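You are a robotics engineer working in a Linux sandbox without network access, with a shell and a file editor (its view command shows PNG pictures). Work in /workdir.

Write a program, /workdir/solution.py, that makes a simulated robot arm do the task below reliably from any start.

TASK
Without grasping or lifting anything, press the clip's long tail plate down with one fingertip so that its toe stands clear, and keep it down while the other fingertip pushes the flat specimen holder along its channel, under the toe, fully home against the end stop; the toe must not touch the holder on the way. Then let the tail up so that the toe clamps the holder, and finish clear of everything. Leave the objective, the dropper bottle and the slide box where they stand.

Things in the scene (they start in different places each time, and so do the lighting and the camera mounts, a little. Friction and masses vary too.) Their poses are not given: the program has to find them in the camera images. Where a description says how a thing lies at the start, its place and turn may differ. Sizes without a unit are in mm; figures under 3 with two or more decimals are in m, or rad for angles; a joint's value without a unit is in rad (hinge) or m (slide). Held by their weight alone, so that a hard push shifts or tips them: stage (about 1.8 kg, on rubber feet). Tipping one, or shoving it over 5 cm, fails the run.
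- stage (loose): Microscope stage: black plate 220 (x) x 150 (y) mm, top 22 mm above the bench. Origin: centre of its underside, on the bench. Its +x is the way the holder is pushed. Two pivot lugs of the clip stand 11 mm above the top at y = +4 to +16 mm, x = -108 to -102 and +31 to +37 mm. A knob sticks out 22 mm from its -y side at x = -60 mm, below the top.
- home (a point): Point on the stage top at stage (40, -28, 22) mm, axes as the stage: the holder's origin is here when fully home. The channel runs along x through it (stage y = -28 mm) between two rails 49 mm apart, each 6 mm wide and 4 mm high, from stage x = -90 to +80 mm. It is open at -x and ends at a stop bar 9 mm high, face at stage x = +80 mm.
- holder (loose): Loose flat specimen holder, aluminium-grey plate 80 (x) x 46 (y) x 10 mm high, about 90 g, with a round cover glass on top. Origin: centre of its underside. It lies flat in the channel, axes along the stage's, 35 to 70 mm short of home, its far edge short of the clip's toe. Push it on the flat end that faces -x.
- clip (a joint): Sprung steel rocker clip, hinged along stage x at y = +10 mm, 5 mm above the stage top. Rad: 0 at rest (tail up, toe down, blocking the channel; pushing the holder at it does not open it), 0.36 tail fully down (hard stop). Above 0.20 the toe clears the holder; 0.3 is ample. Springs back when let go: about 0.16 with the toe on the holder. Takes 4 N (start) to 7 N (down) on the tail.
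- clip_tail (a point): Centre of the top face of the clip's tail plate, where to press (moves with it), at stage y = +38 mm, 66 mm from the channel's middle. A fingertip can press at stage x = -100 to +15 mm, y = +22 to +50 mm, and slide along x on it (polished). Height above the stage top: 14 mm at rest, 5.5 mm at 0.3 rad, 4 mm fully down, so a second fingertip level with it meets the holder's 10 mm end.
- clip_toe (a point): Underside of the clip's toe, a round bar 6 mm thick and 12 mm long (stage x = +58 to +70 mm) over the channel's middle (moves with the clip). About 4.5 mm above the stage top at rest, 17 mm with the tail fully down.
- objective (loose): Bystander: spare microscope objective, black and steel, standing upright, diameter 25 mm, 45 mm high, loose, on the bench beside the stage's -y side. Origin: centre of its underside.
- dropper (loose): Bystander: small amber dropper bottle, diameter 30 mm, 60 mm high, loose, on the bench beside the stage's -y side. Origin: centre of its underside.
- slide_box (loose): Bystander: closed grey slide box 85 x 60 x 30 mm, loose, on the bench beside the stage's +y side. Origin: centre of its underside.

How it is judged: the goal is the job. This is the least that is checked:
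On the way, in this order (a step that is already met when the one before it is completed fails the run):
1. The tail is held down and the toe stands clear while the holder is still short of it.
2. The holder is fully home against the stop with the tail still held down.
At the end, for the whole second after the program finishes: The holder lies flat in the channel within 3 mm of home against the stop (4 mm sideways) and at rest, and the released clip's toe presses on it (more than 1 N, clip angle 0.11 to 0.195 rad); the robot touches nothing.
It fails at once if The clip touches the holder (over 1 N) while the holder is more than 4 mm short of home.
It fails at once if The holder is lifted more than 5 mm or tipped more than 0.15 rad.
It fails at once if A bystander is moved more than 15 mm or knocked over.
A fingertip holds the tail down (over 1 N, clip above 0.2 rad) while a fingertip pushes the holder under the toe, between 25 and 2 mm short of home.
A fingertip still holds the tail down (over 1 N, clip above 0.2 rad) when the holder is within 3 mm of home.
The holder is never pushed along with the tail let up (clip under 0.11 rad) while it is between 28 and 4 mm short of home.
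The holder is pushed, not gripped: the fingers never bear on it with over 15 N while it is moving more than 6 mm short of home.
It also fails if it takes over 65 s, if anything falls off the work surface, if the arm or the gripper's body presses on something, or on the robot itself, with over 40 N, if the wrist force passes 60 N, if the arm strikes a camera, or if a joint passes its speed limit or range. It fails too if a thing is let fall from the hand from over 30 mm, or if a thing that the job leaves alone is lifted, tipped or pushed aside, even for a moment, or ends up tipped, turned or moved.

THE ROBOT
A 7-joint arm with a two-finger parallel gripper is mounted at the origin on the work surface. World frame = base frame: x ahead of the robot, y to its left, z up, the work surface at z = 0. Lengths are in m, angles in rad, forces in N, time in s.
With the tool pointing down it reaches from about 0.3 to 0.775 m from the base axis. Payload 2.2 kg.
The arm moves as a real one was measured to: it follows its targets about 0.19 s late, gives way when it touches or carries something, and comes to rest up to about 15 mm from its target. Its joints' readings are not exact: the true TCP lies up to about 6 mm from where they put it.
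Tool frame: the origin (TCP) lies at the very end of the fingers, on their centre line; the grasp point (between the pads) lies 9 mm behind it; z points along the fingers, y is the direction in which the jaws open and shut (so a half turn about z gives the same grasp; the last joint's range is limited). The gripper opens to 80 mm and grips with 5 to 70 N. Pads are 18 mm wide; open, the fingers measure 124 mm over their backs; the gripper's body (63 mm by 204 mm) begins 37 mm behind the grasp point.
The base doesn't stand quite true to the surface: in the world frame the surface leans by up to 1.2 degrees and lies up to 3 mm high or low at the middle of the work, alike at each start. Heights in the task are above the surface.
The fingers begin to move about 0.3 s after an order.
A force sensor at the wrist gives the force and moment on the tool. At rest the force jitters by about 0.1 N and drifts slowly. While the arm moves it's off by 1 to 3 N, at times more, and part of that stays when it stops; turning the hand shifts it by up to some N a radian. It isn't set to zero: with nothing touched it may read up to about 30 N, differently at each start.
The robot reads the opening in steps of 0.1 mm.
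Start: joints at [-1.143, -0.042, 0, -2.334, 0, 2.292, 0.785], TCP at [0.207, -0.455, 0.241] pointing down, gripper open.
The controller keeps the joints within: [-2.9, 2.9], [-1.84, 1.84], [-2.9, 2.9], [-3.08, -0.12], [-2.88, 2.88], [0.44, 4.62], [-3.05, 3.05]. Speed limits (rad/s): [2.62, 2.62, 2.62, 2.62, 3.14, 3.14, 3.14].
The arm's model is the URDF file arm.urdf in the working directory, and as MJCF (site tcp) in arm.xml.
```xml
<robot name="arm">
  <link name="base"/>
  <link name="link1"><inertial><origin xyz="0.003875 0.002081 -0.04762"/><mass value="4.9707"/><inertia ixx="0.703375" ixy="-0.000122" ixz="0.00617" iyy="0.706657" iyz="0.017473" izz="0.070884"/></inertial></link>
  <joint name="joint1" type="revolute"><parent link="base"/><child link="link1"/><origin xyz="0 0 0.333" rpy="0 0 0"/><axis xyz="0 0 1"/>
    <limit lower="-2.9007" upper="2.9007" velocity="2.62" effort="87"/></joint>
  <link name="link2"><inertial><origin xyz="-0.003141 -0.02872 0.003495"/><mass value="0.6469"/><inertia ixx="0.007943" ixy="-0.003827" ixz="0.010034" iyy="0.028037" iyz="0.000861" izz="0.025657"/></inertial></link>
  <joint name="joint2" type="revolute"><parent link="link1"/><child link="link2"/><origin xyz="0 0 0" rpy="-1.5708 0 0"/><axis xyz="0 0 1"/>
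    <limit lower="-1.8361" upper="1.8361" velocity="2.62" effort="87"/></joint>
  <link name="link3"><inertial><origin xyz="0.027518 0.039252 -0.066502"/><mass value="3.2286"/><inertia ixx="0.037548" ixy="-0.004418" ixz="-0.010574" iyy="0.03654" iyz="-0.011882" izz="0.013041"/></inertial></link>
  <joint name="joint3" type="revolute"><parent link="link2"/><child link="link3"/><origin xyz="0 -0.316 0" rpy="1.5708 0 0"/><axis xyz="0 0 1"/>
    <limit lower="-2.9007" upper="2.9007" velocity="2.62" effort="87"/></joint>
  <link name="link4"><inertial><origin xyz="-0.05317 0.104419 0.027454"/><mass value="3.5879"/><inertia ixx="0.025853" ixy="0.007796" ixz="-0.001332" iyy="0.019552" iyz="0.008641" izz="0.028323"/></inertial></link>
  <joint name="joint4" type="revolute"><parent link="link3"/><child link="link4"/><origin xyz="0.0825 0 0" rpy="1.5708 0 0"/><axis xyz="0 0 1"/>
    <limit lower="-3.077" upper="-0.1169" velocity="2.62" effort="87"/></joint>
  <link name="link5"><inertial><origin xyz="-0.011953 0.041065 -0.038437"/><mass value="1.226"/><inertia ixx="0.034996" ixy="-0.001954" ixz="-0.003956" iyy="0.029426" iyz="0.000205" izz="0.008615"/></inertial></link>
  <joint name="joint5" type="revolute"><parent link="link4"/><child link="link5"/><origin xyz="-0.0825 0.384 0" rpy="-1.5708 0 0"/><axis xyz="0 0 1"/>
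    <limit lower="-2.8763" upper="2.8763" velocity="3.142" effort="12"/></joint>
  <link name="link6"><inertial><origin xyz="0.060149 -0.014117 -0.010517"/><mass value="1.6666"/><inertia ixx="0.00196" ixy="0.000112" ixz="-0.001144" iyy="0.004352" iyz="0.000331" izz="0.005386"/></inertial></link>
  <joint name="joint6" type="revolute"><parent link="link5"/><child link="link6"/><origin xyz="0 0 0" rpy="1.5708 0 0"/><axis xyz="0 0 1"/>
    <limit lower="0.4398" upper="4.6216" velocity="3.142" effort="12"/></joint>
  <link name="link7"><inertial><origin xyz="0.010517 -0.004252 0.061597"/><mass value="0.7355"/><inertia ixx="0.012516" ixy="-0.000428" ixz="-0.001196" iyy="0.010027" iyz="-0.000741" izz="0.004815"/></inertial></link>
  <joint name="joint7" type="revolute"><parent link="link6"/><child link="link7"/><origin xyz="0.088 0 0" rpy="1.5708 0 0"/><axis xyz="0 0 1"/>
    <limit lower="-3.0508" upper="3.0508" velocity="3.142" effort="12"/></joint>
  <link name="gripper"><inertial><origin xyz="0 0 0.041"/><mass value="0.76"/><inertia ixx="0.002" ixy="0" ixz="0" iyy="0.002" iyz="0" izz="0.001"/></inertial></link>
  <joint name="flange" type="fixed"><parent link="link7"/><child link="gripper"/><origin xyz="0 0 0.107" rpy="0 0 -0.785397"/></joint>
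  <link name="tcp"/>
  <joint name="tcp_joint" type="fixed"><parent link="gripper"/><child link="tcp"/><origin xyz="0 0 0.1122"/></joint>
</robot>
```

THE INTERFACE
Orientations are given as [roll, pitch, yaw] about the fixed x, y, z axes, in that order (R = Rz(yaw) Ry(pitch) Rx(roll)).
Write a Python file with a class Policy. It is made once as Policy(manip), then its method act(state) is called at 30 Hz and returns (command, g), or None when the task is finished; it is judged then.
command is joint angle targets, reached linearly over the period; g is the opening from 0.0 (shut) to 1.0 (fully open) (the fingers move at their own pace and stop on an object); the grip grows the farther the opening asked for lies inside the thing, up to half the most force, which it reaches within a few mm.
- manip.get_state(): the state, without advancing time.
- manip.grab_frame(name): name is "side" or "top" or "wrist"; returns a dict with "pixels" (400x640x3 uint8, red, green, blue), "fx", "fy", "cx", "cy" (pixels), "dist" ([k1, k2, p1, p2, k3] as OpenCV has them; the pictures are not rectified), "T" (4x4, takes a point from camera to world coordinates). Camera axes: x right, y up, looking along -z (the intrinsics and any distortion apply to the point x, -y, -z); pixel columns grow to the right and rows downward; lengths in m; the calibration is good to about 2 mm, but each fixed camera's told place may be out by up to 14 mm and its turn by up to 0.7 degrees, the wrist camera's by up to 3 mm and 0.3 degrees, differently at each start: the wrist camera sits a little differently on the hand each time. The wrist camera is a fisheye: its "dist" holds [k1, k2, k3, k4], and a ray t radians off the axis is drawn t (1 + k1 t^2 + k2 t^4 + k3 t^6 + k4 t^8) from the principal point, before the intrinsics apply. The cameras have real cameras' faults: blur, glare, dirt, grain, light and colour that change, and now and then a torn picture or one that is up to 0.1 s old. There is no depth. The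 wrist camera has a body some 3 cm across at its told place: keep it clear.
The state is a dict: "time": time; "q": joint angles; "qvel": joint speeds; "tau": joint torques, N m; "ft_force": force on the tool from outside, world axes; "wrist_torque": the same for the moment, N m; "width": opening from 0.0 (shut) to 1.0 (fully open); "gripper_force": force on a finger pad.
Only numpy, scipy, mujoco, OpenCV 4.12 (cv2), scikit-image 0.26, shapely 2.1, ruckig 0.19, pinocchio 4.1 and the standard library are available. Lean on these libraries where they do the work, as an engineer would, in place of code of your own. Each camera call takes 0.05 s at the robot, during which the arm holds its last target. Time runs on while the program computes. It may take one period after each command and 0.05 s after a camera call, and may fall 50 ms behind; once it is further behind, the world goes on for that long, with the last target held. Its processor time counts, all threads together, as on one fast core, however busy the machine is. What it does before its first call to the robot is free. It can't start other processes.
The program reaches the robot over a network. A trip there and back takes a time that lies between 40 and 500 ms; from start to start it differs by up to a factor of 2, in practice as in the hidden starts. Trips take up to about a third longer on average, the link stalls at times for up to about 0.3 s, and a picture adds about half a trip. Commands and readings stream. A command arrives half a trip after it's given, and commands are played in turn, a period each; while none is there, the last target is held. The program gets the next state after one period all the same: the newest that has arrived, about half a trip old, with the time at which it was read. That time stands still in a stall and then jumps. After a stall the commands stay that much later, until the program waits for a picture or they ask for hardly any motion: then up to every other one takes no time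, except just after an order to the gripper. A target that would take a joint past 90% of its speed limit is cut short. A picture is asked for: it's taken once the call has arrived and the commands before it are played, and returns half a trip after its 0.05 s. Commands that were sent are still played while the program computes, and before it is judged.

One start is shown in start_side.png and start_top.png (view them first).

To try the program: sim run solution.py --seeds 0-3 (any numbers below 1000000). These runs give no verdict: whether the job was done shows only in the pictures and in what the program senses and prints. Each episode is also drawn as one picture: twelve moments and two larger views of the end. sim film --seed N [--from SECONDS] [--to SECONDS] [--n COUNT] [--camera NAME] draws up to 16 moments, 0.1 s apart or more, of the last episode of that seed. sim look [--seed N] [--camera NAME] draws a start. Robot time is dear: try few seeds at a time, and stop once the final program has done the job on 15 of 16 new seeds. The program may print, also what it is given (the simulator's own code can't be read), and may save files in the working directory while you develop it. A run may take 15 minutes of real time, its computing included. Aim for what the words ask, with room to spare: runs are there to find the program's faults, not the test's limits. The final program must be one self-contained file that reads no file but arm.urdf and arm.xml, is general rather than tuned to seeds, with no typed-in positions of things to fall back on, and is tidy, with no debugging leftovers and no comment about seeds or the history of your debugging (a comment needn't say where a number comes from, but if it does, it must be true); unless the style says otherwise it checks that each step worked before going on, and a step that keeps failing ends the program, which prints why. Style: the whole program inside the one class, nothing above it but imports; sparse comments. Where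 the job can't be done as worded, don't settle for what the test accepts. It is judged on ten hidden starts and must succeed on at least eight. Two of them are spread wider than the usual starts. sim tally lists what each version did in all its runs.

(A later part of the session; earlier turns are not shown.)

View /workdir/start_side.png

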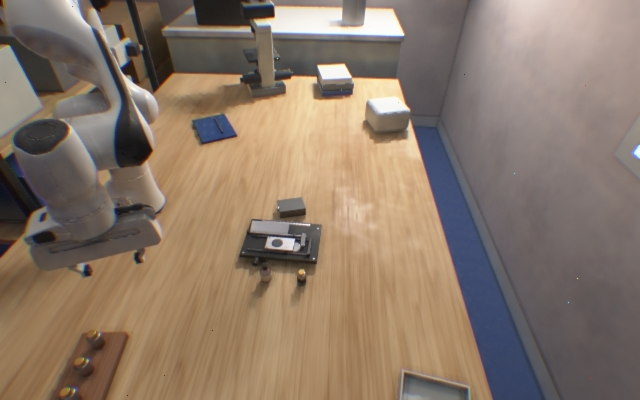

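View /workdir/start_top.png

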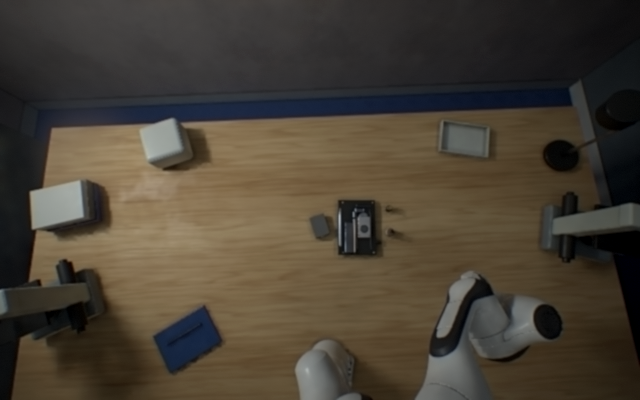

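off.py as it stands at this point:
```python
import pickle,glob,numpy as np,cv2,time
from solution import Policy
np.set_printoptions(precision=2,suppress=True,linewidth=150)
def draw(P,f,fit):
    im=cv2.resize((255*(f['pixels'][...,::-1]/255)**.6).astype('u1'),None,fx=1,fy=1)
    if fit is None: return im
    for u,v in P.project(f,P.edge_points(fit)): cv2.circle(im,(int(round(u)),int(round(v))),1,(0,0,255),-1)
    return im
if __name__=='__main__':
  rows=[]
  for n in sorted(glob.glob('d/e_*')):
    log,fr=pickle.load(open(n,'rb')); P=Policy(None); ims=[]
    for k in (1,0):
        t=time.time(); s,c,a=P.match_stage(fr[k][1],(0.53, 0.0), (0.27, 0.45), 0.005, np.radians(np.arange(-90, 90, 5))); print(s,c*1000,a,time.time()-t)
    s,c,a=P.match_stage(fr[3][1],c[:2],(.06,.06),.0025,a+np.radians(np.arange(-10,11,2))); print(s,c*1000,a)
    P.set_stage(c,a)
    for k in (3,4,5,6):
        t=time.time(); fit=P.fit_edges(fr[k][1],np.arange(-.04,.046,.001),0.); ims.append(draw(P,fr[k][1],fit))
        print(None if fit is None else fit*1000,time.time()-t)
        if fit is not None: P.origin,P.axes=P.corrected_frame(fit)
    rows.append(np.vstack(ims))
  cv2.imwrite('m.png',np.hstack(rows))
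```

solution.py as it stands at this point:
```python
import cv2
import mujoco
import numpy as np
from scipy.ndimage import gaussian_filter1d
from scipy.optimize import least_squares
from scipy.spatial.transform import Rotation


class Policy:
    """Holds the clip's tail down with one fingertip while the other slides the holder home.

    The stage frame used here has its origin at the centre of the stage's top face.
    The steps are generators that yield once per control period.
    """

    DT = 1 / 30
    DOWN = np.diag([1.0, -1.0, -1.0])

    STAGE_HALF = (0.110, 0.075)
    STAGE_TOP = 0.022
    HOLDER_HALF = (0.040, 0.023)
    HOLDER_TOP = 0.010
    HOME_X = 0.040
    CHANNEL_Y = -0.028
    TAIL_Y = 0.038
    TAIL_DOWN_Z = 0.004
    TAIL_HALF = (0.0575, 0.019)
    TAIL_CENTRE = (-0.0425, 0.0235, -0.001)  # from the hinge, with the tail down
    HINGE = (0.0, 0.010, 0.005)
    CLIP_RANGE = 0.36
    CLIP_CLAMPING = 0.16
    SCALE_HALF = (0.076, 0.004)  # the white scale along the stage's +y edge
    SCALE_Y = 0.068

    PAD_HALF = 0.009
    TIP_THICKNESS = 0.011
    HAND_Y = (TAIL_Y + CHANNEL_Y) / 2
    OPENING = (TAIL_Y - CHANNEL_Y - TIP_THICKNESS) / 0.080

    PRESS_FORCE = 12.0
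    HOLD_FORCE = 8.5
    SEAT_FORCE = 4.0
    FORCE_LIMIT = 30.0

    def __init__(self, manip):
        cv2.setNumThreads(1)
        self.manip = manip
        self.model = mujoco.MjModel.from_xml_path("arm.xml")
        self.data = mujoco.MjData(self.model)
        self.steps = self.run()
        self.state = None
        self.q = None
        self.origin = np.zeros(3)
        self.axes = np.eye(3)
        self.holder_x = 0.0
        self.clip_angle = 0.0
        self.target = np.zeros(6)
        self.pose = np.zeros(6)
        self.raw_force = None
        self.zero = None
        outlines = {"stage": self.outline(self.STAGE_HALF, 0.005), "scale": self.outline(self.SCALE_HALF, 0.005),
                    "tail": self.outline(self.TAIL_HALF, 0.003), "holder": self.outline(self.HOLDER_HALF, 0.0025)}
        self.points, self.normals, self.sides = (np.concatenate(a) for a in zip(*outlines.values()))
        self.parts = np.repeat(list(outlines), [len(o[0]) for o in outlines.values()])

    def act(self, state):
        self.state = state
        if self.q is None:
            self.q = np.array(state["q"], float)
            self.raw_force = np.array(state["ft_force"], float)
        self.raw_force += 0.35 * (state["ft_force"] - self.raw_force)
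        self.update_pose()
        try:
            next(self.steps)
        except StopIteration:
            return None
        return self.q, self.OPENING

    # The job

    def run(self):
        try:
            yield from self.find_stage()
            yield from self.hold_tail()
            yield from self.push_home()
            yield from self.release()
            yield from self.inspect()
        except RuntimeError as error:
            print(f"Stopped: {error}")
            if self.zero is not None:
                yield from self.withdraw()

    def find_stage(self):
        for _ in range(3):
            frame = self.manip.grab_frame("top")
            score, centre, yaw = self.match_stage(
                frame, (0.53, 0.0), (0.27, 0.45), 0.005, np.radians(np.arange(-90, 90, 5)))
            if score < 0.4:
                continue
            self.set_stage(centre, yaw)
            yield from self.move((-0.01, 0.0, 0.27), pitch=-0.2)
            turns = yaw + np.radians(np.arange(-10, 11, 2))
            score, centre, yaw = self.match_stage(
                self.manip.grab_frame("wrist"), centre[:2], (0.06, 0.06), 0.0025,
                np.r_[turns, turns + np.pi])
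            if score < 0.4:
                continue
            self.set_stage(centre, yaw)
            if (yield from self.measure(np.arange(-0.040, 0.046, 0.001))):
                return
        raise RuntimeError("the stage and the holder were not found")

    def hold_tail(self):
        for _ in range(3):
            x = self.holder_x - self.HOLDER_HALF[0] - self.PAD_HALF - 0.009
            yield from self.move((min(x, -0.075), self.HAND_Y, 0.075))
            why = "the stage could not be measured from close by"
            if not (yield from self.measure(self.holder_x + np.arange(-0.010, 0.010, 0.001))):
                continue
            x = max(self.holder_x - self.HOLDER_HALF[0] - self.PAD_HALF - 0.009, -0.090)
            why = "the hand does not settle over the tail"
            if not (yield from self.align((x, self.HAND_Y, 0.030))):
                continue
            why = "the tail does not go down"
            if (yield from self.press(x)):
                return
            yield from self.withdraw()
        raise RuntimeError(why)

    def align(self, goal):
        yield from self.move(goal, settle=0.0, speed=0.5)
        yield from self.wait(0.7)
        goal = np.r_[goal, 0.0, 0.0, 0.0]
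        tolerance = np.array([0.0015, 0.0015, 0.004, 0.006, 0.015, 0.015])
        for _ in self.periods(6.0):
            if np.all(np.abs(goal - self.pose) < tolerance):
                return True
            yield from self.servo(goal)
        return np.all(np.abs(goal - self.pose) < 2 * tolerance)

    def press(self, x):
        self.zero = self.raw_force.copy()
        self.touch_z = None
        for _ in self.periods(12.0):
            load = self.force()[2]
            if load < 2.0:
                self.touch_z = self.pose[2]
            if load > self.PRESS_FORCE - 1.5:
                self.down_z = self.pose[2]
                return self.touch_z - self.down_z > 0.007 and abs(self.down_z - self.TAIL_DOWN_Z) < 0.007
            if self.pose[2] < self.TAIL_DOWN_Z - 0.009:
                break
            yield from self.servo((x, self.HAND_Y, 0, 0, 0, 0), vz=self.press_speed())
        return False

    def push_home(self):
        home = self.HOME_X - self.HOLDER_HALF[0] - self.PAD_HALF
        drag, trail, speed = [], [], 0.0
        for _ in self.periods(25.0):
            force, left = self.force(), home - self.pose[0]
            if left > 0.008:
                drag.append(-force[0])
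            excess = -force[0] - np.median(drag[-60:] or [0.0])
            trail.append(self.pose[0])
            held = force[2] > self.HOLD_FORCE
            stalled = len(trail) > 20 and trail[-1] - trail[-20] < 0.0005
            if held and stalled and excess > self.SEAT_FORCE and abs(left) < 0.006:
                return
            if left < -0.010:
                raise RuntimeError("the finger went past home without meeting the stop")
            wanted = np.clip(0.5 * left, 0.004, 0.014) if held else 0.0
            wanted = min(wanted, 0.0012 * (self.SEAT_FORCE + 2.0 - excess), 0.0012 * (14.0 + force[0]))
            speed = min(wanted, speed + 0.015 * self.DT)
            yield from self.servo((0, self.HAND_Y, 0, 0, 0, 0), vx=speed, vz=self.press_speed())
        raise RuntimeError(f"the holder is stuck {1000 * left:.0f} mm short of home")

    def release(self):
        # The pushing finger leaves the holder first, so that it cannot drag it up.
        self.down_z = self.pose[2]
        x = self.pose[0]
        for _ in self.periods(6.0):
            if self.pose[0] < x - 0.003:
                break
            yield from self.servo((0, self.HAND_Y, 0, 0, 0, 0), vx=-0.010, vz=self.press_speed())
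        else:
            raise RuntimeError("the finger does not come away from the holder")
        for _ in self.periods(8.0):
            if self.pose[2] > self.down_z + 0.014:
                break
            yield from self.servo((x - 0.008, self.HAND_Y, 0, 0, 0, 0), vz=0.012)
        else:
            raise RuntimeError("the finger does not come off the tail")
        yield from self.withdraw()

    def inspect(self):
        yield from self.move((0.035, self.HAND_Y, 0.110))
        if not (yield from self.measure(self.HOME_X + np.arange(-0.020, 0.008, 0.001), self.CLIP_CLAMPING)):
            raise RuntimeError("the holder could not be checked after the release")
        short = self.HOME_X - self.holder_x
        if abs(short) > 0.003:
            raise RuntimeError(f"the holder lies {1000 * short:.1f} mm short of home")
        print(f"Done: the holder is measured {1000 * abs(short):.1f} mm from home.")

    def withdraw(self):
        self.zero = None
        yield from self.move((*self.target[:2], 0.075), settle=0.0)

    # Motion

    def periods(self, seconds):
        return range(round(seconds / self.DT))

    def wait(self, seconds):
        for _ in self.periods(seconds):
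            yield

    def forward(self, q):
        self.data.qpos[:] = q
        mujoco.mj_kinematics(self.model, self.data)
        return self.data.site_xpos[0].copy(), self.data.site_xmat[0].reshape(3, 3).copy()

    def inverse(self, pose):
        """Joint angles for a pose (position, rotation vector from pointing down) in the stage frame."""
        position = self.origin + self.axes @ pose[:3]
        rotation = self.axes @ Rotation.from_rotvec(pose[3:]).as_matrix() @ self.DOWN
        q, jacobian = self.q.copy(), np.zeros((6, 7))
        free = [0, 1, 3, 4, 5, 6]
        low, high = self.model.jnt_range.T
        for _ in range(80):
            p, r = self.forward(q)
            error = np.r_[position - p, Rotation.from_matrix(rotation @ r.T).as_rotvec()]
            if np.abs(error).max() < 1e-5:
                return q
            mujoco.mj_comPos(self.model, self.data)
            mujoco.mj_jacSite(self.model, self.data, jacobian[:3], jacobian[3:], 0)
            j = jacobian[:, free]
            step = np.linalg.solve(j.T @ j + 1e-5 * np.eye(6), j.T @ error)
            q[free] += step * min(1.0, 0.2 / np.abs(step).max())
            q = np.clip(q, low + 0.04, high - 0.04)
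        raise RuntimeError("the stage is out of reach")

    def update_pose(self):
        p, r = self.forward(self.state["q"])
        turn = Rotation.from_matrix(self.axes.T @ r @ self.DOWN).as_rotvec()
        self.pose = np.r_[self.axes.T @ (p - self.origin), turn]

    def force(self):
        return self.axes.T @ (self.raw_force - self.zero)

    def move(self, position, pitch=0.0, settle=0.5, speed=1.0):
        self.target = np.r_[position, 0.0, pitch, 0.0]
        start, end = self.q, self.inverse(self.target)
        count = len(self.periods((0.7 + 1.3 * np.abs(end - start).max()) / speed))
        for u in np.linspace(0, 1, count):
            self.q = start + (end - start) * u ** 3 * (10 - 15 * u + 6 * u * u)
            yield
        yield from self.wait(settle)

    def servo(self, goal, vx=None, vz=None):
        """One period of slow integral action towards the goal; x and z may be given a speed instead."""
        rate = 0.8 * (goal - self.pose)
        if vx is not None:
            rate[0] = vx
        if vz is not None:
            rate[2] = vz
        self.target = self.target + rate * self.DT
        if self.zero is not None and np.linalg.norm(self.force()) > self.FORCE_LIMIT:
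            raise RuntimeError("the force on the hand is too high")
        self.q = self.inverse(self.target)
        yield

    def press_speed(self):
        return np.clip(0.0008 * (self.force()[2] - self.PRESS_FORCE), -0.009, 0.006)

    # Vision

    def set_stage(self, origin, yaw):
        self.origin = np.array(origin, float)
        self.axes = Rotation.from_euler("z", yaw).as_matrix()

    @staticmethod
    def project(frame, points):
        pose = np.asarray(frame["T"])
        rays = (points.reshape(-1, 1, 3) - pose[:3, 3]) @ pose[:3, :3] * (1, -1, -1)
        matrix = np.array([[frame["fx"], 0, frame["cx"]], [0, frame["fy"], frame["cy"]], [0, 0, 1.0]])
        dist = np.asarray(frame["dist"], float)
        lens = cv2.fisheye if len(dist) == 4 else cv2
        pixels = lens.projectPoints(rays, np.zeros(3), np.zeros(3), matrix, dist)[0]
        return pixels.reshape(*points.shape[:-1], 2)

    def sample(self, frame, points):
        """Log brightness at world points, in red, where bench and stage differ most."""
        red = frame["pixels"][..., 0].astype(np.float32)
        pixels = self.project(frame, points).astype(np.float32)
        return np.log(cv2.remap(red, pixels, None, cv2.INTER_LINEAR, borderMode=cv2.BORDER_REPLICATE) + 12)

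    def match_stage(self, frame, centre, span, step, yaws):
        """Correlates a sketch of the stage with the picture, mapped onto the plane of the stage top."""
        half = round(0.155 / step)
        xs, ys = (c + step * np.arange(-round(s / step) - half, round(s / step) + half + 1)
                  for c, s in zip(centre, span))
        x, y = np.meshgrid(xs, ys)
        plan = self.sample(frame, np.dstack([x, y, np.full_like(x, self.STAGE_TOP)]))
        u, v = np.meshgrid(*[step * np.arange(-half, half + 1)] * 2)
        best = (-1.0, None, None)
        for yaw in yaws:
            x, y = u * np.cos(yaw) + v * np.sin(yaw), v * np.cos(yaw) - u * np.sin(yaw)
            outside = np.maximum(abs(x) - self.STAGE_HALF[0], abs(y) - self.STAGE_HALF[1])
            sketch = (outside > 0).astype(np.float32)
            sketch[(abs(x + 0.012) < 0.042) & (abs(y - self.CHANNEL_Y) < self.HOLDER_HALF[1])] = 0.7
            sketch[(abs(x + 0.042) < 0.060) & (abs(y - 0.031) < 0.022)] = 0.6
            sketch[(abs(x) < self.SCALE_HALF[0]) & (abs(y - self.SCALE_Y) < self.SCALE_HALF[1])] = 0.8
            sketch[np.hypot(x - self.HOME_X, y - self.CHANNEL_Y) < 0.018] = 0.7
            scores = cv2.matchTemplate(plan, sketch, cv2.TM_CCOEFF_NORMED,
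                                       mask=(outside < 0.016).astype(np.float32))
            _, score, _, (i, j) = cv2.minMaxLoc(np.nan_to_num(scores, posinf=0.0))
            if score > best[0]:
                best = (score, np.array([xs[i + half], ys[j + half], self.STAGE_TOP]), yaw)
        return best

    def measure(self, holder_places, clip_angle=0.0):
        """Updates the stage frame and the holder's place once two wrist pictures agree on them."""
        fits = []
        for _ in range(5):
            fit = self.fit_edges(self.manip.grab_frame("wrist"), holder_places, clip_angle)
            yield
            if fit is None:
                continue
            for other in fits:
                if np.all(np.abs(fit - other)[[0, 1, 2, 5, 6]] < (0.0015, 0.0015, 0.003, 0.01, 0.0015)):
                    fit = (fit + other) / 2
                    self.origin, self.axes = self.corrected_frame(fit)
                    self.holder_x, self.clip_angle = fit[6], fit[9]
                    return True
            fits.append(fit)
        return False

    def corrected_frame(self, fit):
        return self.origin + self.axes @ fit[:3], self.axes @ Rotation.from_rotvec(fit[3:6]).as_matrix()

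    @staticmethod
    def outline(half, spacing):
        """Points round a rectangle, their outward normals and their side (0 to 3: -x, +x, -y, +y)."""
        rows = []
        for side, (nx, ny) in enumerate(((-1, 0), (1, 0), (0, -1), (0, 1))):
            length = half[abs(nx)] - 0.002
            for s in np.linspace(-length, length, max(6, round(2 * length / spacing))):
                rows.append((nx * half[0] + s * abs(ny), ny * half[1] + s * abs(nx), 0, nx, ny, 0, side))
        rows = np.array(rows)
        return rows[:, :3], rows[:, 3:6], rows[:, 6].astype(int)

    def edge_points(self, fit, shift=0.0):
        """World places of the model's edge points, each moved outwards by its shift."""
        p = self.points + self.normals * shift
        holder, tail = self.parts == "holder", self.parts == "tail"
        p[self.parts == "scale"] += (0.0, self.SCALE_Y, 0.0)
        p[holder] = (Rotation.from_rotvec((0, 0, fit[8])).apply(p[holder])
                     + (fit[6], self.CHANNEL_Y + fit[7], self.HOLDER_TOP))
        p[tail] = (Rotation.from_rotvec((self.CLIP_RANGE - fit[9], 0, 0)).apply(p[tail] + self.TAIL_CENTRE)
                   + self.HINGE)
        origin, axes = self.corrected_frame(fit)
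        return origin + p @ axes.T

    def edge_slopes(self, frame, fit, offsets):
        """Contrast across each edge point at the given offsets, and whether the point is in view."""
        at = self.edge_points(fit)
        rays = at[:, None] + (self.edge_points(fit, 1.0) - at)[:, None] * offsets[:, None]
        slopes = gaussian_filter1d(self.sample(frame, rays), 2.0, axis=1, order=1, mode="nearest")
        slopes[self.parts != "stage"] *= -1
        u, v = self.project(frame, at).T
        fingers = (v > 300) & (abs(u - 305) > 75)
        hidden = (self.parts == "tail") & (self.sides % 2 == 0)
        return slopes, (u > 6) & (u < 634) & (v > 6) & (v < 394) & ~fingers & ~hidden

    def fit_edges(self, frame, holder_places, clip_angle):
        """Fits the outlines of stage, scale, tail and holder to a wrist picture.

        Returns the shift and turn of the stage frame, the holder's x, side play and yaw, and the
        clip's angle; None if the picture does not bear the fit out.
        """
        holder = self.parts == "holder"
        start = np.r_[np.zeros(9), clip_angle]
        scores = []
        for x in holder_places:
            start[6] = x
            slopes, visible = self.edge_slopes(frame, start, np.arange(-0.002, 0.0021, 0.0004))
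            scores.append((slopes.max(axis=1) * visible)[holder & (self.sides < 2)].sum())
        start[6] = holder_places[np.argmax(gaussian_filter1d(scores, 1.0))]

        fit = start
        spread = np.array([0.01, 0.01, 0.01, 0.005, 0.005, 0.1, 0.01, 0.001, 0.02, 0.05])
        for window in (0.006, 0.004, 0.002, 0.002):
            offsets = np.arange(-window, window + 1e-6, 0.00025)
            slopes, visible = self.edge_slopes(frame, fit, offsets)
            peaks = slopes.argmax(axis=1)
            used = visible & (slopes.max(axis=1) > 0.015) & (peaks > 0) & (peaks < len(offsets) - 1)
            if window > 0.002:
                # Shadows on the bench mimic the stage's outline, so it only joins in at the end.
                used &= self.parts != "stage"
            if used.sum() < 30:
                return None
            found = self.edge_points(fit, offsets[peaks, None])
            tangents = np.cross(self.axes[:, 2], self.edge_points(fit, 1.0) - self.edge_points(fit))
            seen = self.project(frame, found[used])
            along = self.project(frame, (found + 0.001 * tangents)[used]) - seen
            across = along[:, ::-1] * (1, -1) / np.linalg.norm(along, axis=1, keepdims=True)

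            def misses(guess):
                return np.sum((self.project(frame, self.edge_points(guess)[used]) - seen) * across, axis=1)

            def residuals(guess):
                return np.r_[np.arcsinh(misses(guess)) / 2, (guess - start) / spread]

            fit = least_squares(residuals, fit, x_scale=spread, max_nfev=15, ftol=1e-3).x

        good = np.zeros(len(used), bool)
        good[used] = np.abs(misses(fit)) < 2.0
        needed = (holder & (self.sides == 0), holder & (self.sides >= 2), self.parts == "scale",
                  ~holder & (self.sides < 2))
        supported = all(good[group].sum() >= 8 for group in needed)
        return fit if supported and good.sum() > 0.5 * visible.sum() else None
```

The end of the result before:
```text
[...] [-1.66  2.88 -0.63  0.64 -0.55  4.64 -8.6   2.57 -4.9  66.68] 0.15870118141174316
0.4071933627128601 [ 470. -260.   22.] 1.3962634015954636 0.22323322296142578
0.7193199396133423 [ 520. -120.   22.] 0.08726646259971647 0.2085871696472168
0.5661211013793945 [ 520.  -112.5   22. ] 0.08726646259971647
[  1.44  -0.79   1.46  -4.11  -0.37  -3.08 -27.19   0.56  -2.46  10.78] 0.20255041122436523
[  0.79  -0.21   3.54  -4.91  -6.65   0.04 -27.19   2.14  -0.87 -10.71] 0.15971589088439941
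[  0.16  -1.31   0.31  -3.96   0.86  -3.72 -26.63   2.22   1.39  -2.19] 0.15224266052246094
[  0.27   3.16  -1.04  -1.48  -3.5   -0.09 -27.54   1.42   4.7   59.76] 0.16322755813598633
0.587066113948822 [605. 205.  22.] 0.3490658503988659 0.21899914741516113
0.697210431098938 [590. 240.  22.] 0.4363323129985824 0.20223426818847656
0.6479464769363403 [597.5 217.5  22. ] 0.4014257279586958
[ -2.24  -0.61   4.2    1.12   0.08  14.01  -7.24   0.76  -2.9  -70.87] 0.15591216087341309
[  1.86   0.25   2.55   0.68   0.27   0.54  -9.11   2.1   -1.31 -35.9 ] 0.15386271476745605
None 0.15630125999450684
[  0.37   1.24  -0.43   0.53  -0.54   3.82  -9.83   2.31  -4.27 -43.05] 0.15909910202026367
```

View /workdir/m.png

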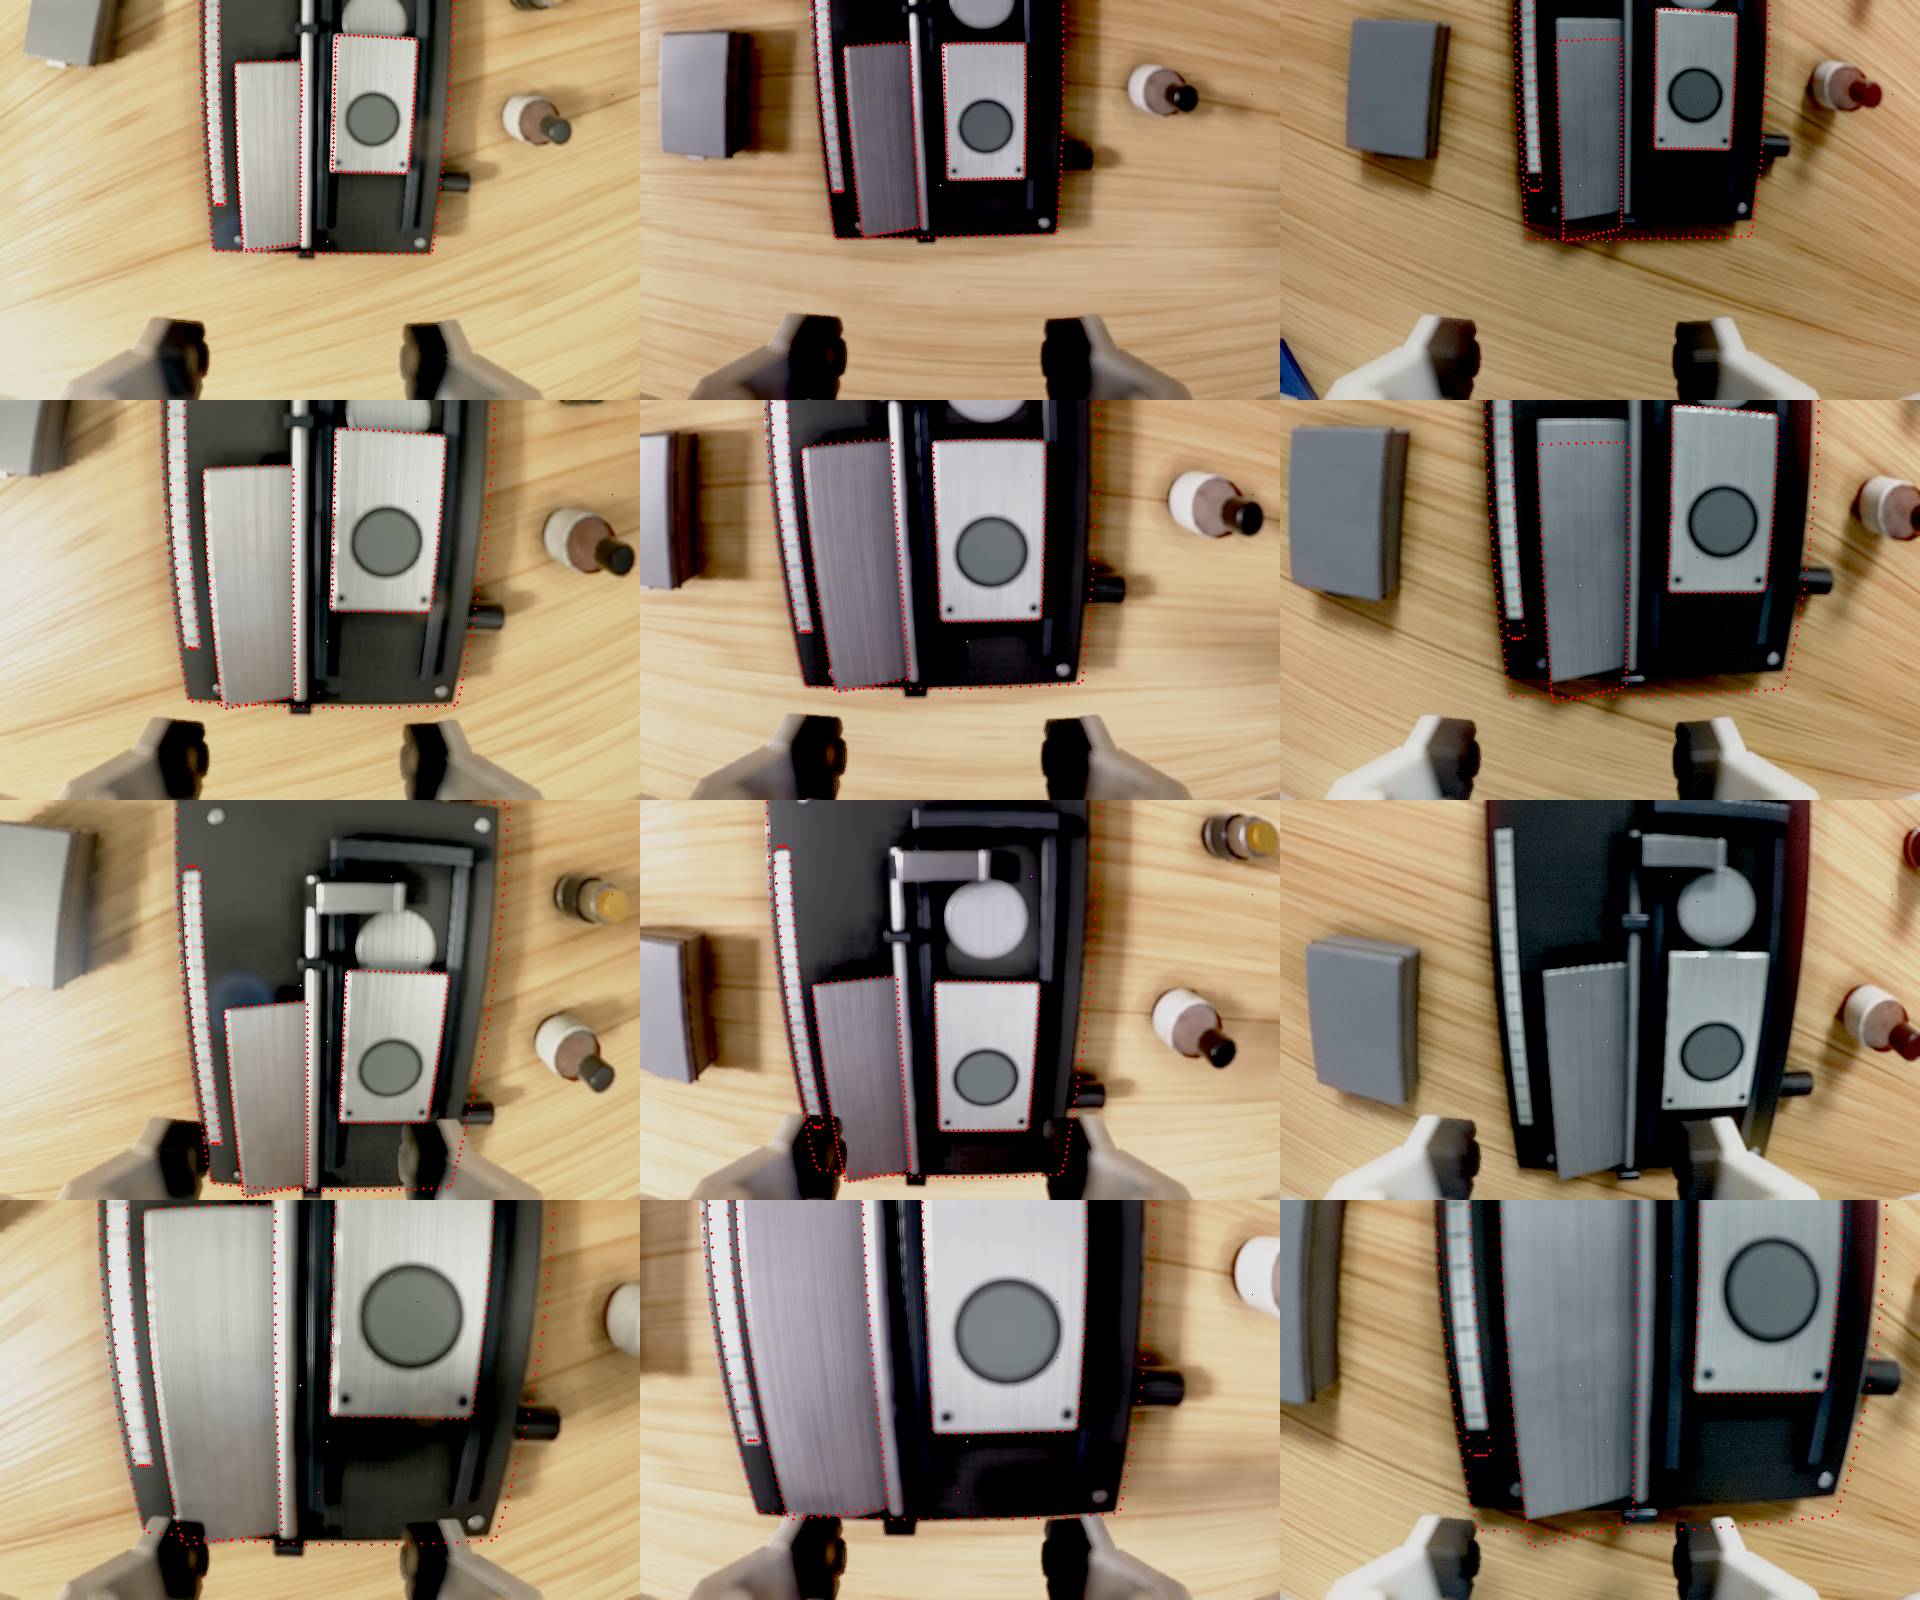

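```bash
cd /workdir; python - <<'E'
s=open('solution.py').read()
s=s.replace('''"""Log brightness at world''','''"""Brightness at world''')
s=s.replace("return np.log(cv2.remap(red, pixels, None, cv2.INTER_LINEAR, borderMode=cv2.BORDER_REPLICATE) + 12)","return cv2.remap(red, pixels, None, cv2.INTER_LINEAR, borderMode=cv2.BORDER_REPLICATE)")
s=s.replace("plan = self.sample(frame, np.dstack([x, y, np.full_like(x, self.STAGE_TOP)]))","plan = np.log(12 + self.sample(frame, np.dstack([x, y, np.full_like(x, self.STAGE_TOP)])))")
s=s.replace('''        slopes = gaussian_filter1d(self.sample(frame, rays), 2.0, axis=1, order=1, mode="nearest")
''','''        profiles = self.sample(frame, rays)
        profiles = (profiles / (profiles.max(axis=1, keepdims=True) + 12)) ** self.G
        slopes = gaussian_filter1d(profiles, 2.0, axis=1, order=1, mode="nearest")
''').replace("    DT = 1 / 30\n","    DT = 1 / 30\n    G = 1.5\n")
a=s.index('        start = np.r_[np.zeros(9)');b=s.index('        fit = start\n')
s=s[:a]+'''        ends = self.sides < 2
        marks = ~holder & (self.parts != "stage")
        start = np.r_[np.zeros(6), holder_x, 0.0, 0.0, clip_angle]
        start[0] = self.best_shift(frame, start, marks & ends, 0.016)
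        start[6] += self.best_shift(frame, start, holder & ends, holder_reach)

'''+s[b:]
s=s.replace('''    def fit_edges(self, frame, holder_places, clip_angle):''','''    def best_shift(self, frame, fit, group, reach):
        """The shift along x that gives a group of end edges the most contrast."""
        offsets = np.linspace(-reach, reach, 2 * round(reach / 0.0005) + 1)
        slopes, visible = self.edge_slopes(frame, fit, offsets)
        slopes[self.sides == 0] = slopes[self.sides == 0, ::-1]
        scores = gaussian_filter1d(slopes[group & visible].clip(min=0).sum(axis=0), 2.0)
        return offsets[scores.argmax()] if scores.max() > 0 else 0.0

    def fit_edges(self, frame, holder_x, holder_reach, clip_angle):''')
s=s.replace('''(holder & (self.sides == 0), holder & (self.sides >= 2), self.parts == "scale",
                  ~holder & (self.sides < 2))''','''(holder & (self.sides == 0), holder & ~ends, marks & ends, marks & ~ends)''').replace(">= 8 for",">= 5 for").replace("> 0.015)","> 0.01)")
s=s.replace("def measure(self, holder_places,","def measure(self, holder_x, holder_reach,").replace('"wrist"), holder_places,','"wrist"), holder_x, holder_reach,')
s=s.replace("measure(np.arange(-0.040, 0.046, 0.001))","measure(self.HOME_X - 0.052, 0.030)").replace("measure(self.holder_x + np.arange(-0.010, 0.010, 0.001))","measure(self.holder_x, 0.010)").replace("self.HOME_X + np.arange(-0.020, 0.008, 0.001),","self.HOME_X, 0.012,")
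s=s.replace("(min(x, -0.075), self.HAND_Y, 0.075)","(-0.070, self.HAND_Y, 0.090)").replace('''            x = self.holder_x - self.HOLDER_HALF[0] - self.PAD_HALF - 0.009
''','')
open('solution.py','w').write(s)
s=open('off.py').read()
s=s.replace("np.arange(-.04,.046,.001),0.","-.012,.03,0.").replace("for k in (1,0)","for k in (0,)").replace("P=Policy(None);","P=Policy(None); P.G=float(sys.argv[1]);").replace("import pickle","import sys,pickle")
open('off.py','w').write(s)
E
python off.py 1; python off.py 2.2; python off.py 1.5
```

View /workdir/m.png

```text
0.8068482875823975 [ 500. -145.   22.] -0.3490658503988659 0.27721238136291504
0.6257421374320984 [ 487.5 -147.5   22. ] -0.3490658503988659
[  1.9   -0.68   0.8   -2.22  -0.92 -10.19  -9.5    1.    -4.02   0.7 ] 0.07097911834716797
[ -0.41   1.32   0.41  -0.36   0.14   1.99  -9.41   1.1   -5.13 -28.67] 0.09543323516845703
[-0.32 -1.12 -0.74 -1.51  2.55  0.95 -9.31  1.25 -7.73  4.28] 0.07752656936645508
[  0.06   2.85   0.47   1.24   0.57   0.65  -9.6    0.68 -10.75 102.12] 0.08241486549377441
0.7193199396133423 [ 520. -120.   22.] 0.08726646259971647 0.2412269115447998
0.5661211013793945 [ 520.  -112.5   22. ] 0.08726646259971647
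[  1.08  -0.67   1.46   0.71  -0.01  -3.88 -26.92   0.67   1.4  -31.46] 0.06834983825683594
[  0.27   1.22   0.19   0.48   2.14   2.77 -26.94   0.58   0.13  67.  ] 0.08467984199523926
[ -0.37  -1.25  -0.14   0.74   4.64   1.77 -27.47   0.78  -6.65  17.5 ] 0.07369160652160645
[  0.4    3.     0.2   -2.63  -3.43   0.42 -27.17   0.03  -1.77  85.73] 0.07568526268005371
0.697210431098938 [590. 240.  22.] 0.4363323129985824 0.23995423316955566
0.6479464769363403 [597.5 217.5  22. ] 0.4014257279586958
[  9.49  -0.12   2.74   3.82   2.08  13.94 -18.98   0.23  -4.42 -98.38] 0.06837344169616699
[ -0.11   0.76   0.79   4.26   3.57  -1.85 -19.1    0.45  -1.01 -87.1 ] 0.07780933380126953
None 0.07016134262084961
[  -0.6     1.44   -0.39    0.27   -1.19    1.83  -19.33    0.07   -1.32 -115.16] 0.07487154006958008
0.8068482875823975 [ 500. -145.   22.] -0.3490658503988659 0.269824743270874
0.6257421374320984 [ 487.5 -147.5   22. ] -0.3490658503988659
[  1.15  -0.51   0.9   -1.09  -1.41 -12.47  -8.4    1.21  -2.69 -49.58] 0.09212112426757812
[ -0.6    1.26   0.17   1.35  -1.4    1.87  -8.35   1.16  -3.94 -83.19] 0.08124208450317383
[  0.15  -1.29  -0.13   0.59  -0.95   3.82  -9.01   1.47  -7.46 -17.36] 0.06236577033996582
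[ -0.16   2.74   0.13   0.46   2.53  -4.62  -8.24   0.83  -5.45 115.83] 0.07395601272583008
0.7193199396133423 [ 520. -120.   22.] 0.08726646259971647 0.27037525177001953
0.5661211013793945 [ 520.  -112.5   22. ] 0.08726646259971647
[  0.27  -0.78   1.37   4.07  -1.05  -2.64 -26.15   1.01   5.32 -59.49] 0.09954714775085449
[  0.3    1.07   0.07   5.05   2.16   0.96 -26.48   1.07   4.36  98.37] 0.12861180305480957
[ -0.49  -1.3    0.12   5.2   -1.12  -1.62 -26.83   0.9    3.16  36.58] 0.1291184425354004
None 0.1340007781982422
0.697210431098938 [590. 240.  22.] 0.4363323129985824 0.23847508430480957
0.6479464769363403 [597.5 217.5  22. ] 0.4014257279586958
[  9.57  -1.19   0.54   1.19   0.88  14.12 -19.03   0.78  -3.36 -47.59] 0.07248902320861816
[  -0.89    2.21    3.17    6.      2.2    -1.59  -18.23    0.06   -1.39 -155.39] 0.13174152374267578
None 0.09930229187011719
None 0.08376598358154297
0.8068482875823975 [ 500. -145.   22.] -0.3490658503988659 0.23075032234191895
0.6257421374320984 [ 487.5 -147.5   22. ] -0.3490658503988659
[  1.63  -0.55   0.86  -1.93  -1.63 -11.32  -8.96   1.15  -4.84 -30.07] 0.06284356117248535
[ -0.57   1.29   0.17   0.09  -1.     1.21  -8.92   1.1   -3.69 -63.98] 0.06786036491394043
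[ -0.1   -1.17  -0.35   0.06   0.79   2.42  -9.2    1.28  -8.06 -18.64] 0.059914588928222656
[ -0.14   2.72   0.35   0.54   1.54  -2.01  -8.82   0.75  -5.22 109.04] 0.07181668281555176
0.7193199396133423 [ 520. -120.   22.] 0.08726646259971647 0.23466086387634277
0.5661211013793945 [ 520.  -112.5   22. ] 0.08726646259971647
[  0.76  -0.71   1.7    2.71  -1.44  -4.62 -26.45   0.84   4.07 -61.94] 0.06123495101928711
[  0.19   1.2   -0.09   2.36   2.47   1.07 -26.63   0.72   4.17 106.54] 0.06904911994934082
[ -0.5   -1.24  -0.09   3.44   1.12   0.48 -27.07   0.74  -1.21  35.38] 0.06349015235900879
[  0.8    2.71   0.37  -2.63  -1.16   2.17 -26.71   0.41   2.66  87.36] 0.07093548774719238
0.697210431098938 [590. 240.  22.] 0.4363323129985824 0.2300879955291748
0.6479464769363403 [597.5 217.5  22. ] 0.4014257279586958
[   9.57    0.04    2.78    3.66    0.88   13.84  -18.91    0.11   -3.57 -124.25] 0.08050966262817383
[  -0.46    0.85    0.74    5.84    4.65   -3.3   -18.75    0.21    0.8  -124.56] 0.07180643081665039
None 0.0791935920715332
[  -0.21    1.19   -0.06    3.63   -0.48    0.24  -19.06    0.02    0.2  -144.84] 0.07697534561157227
```

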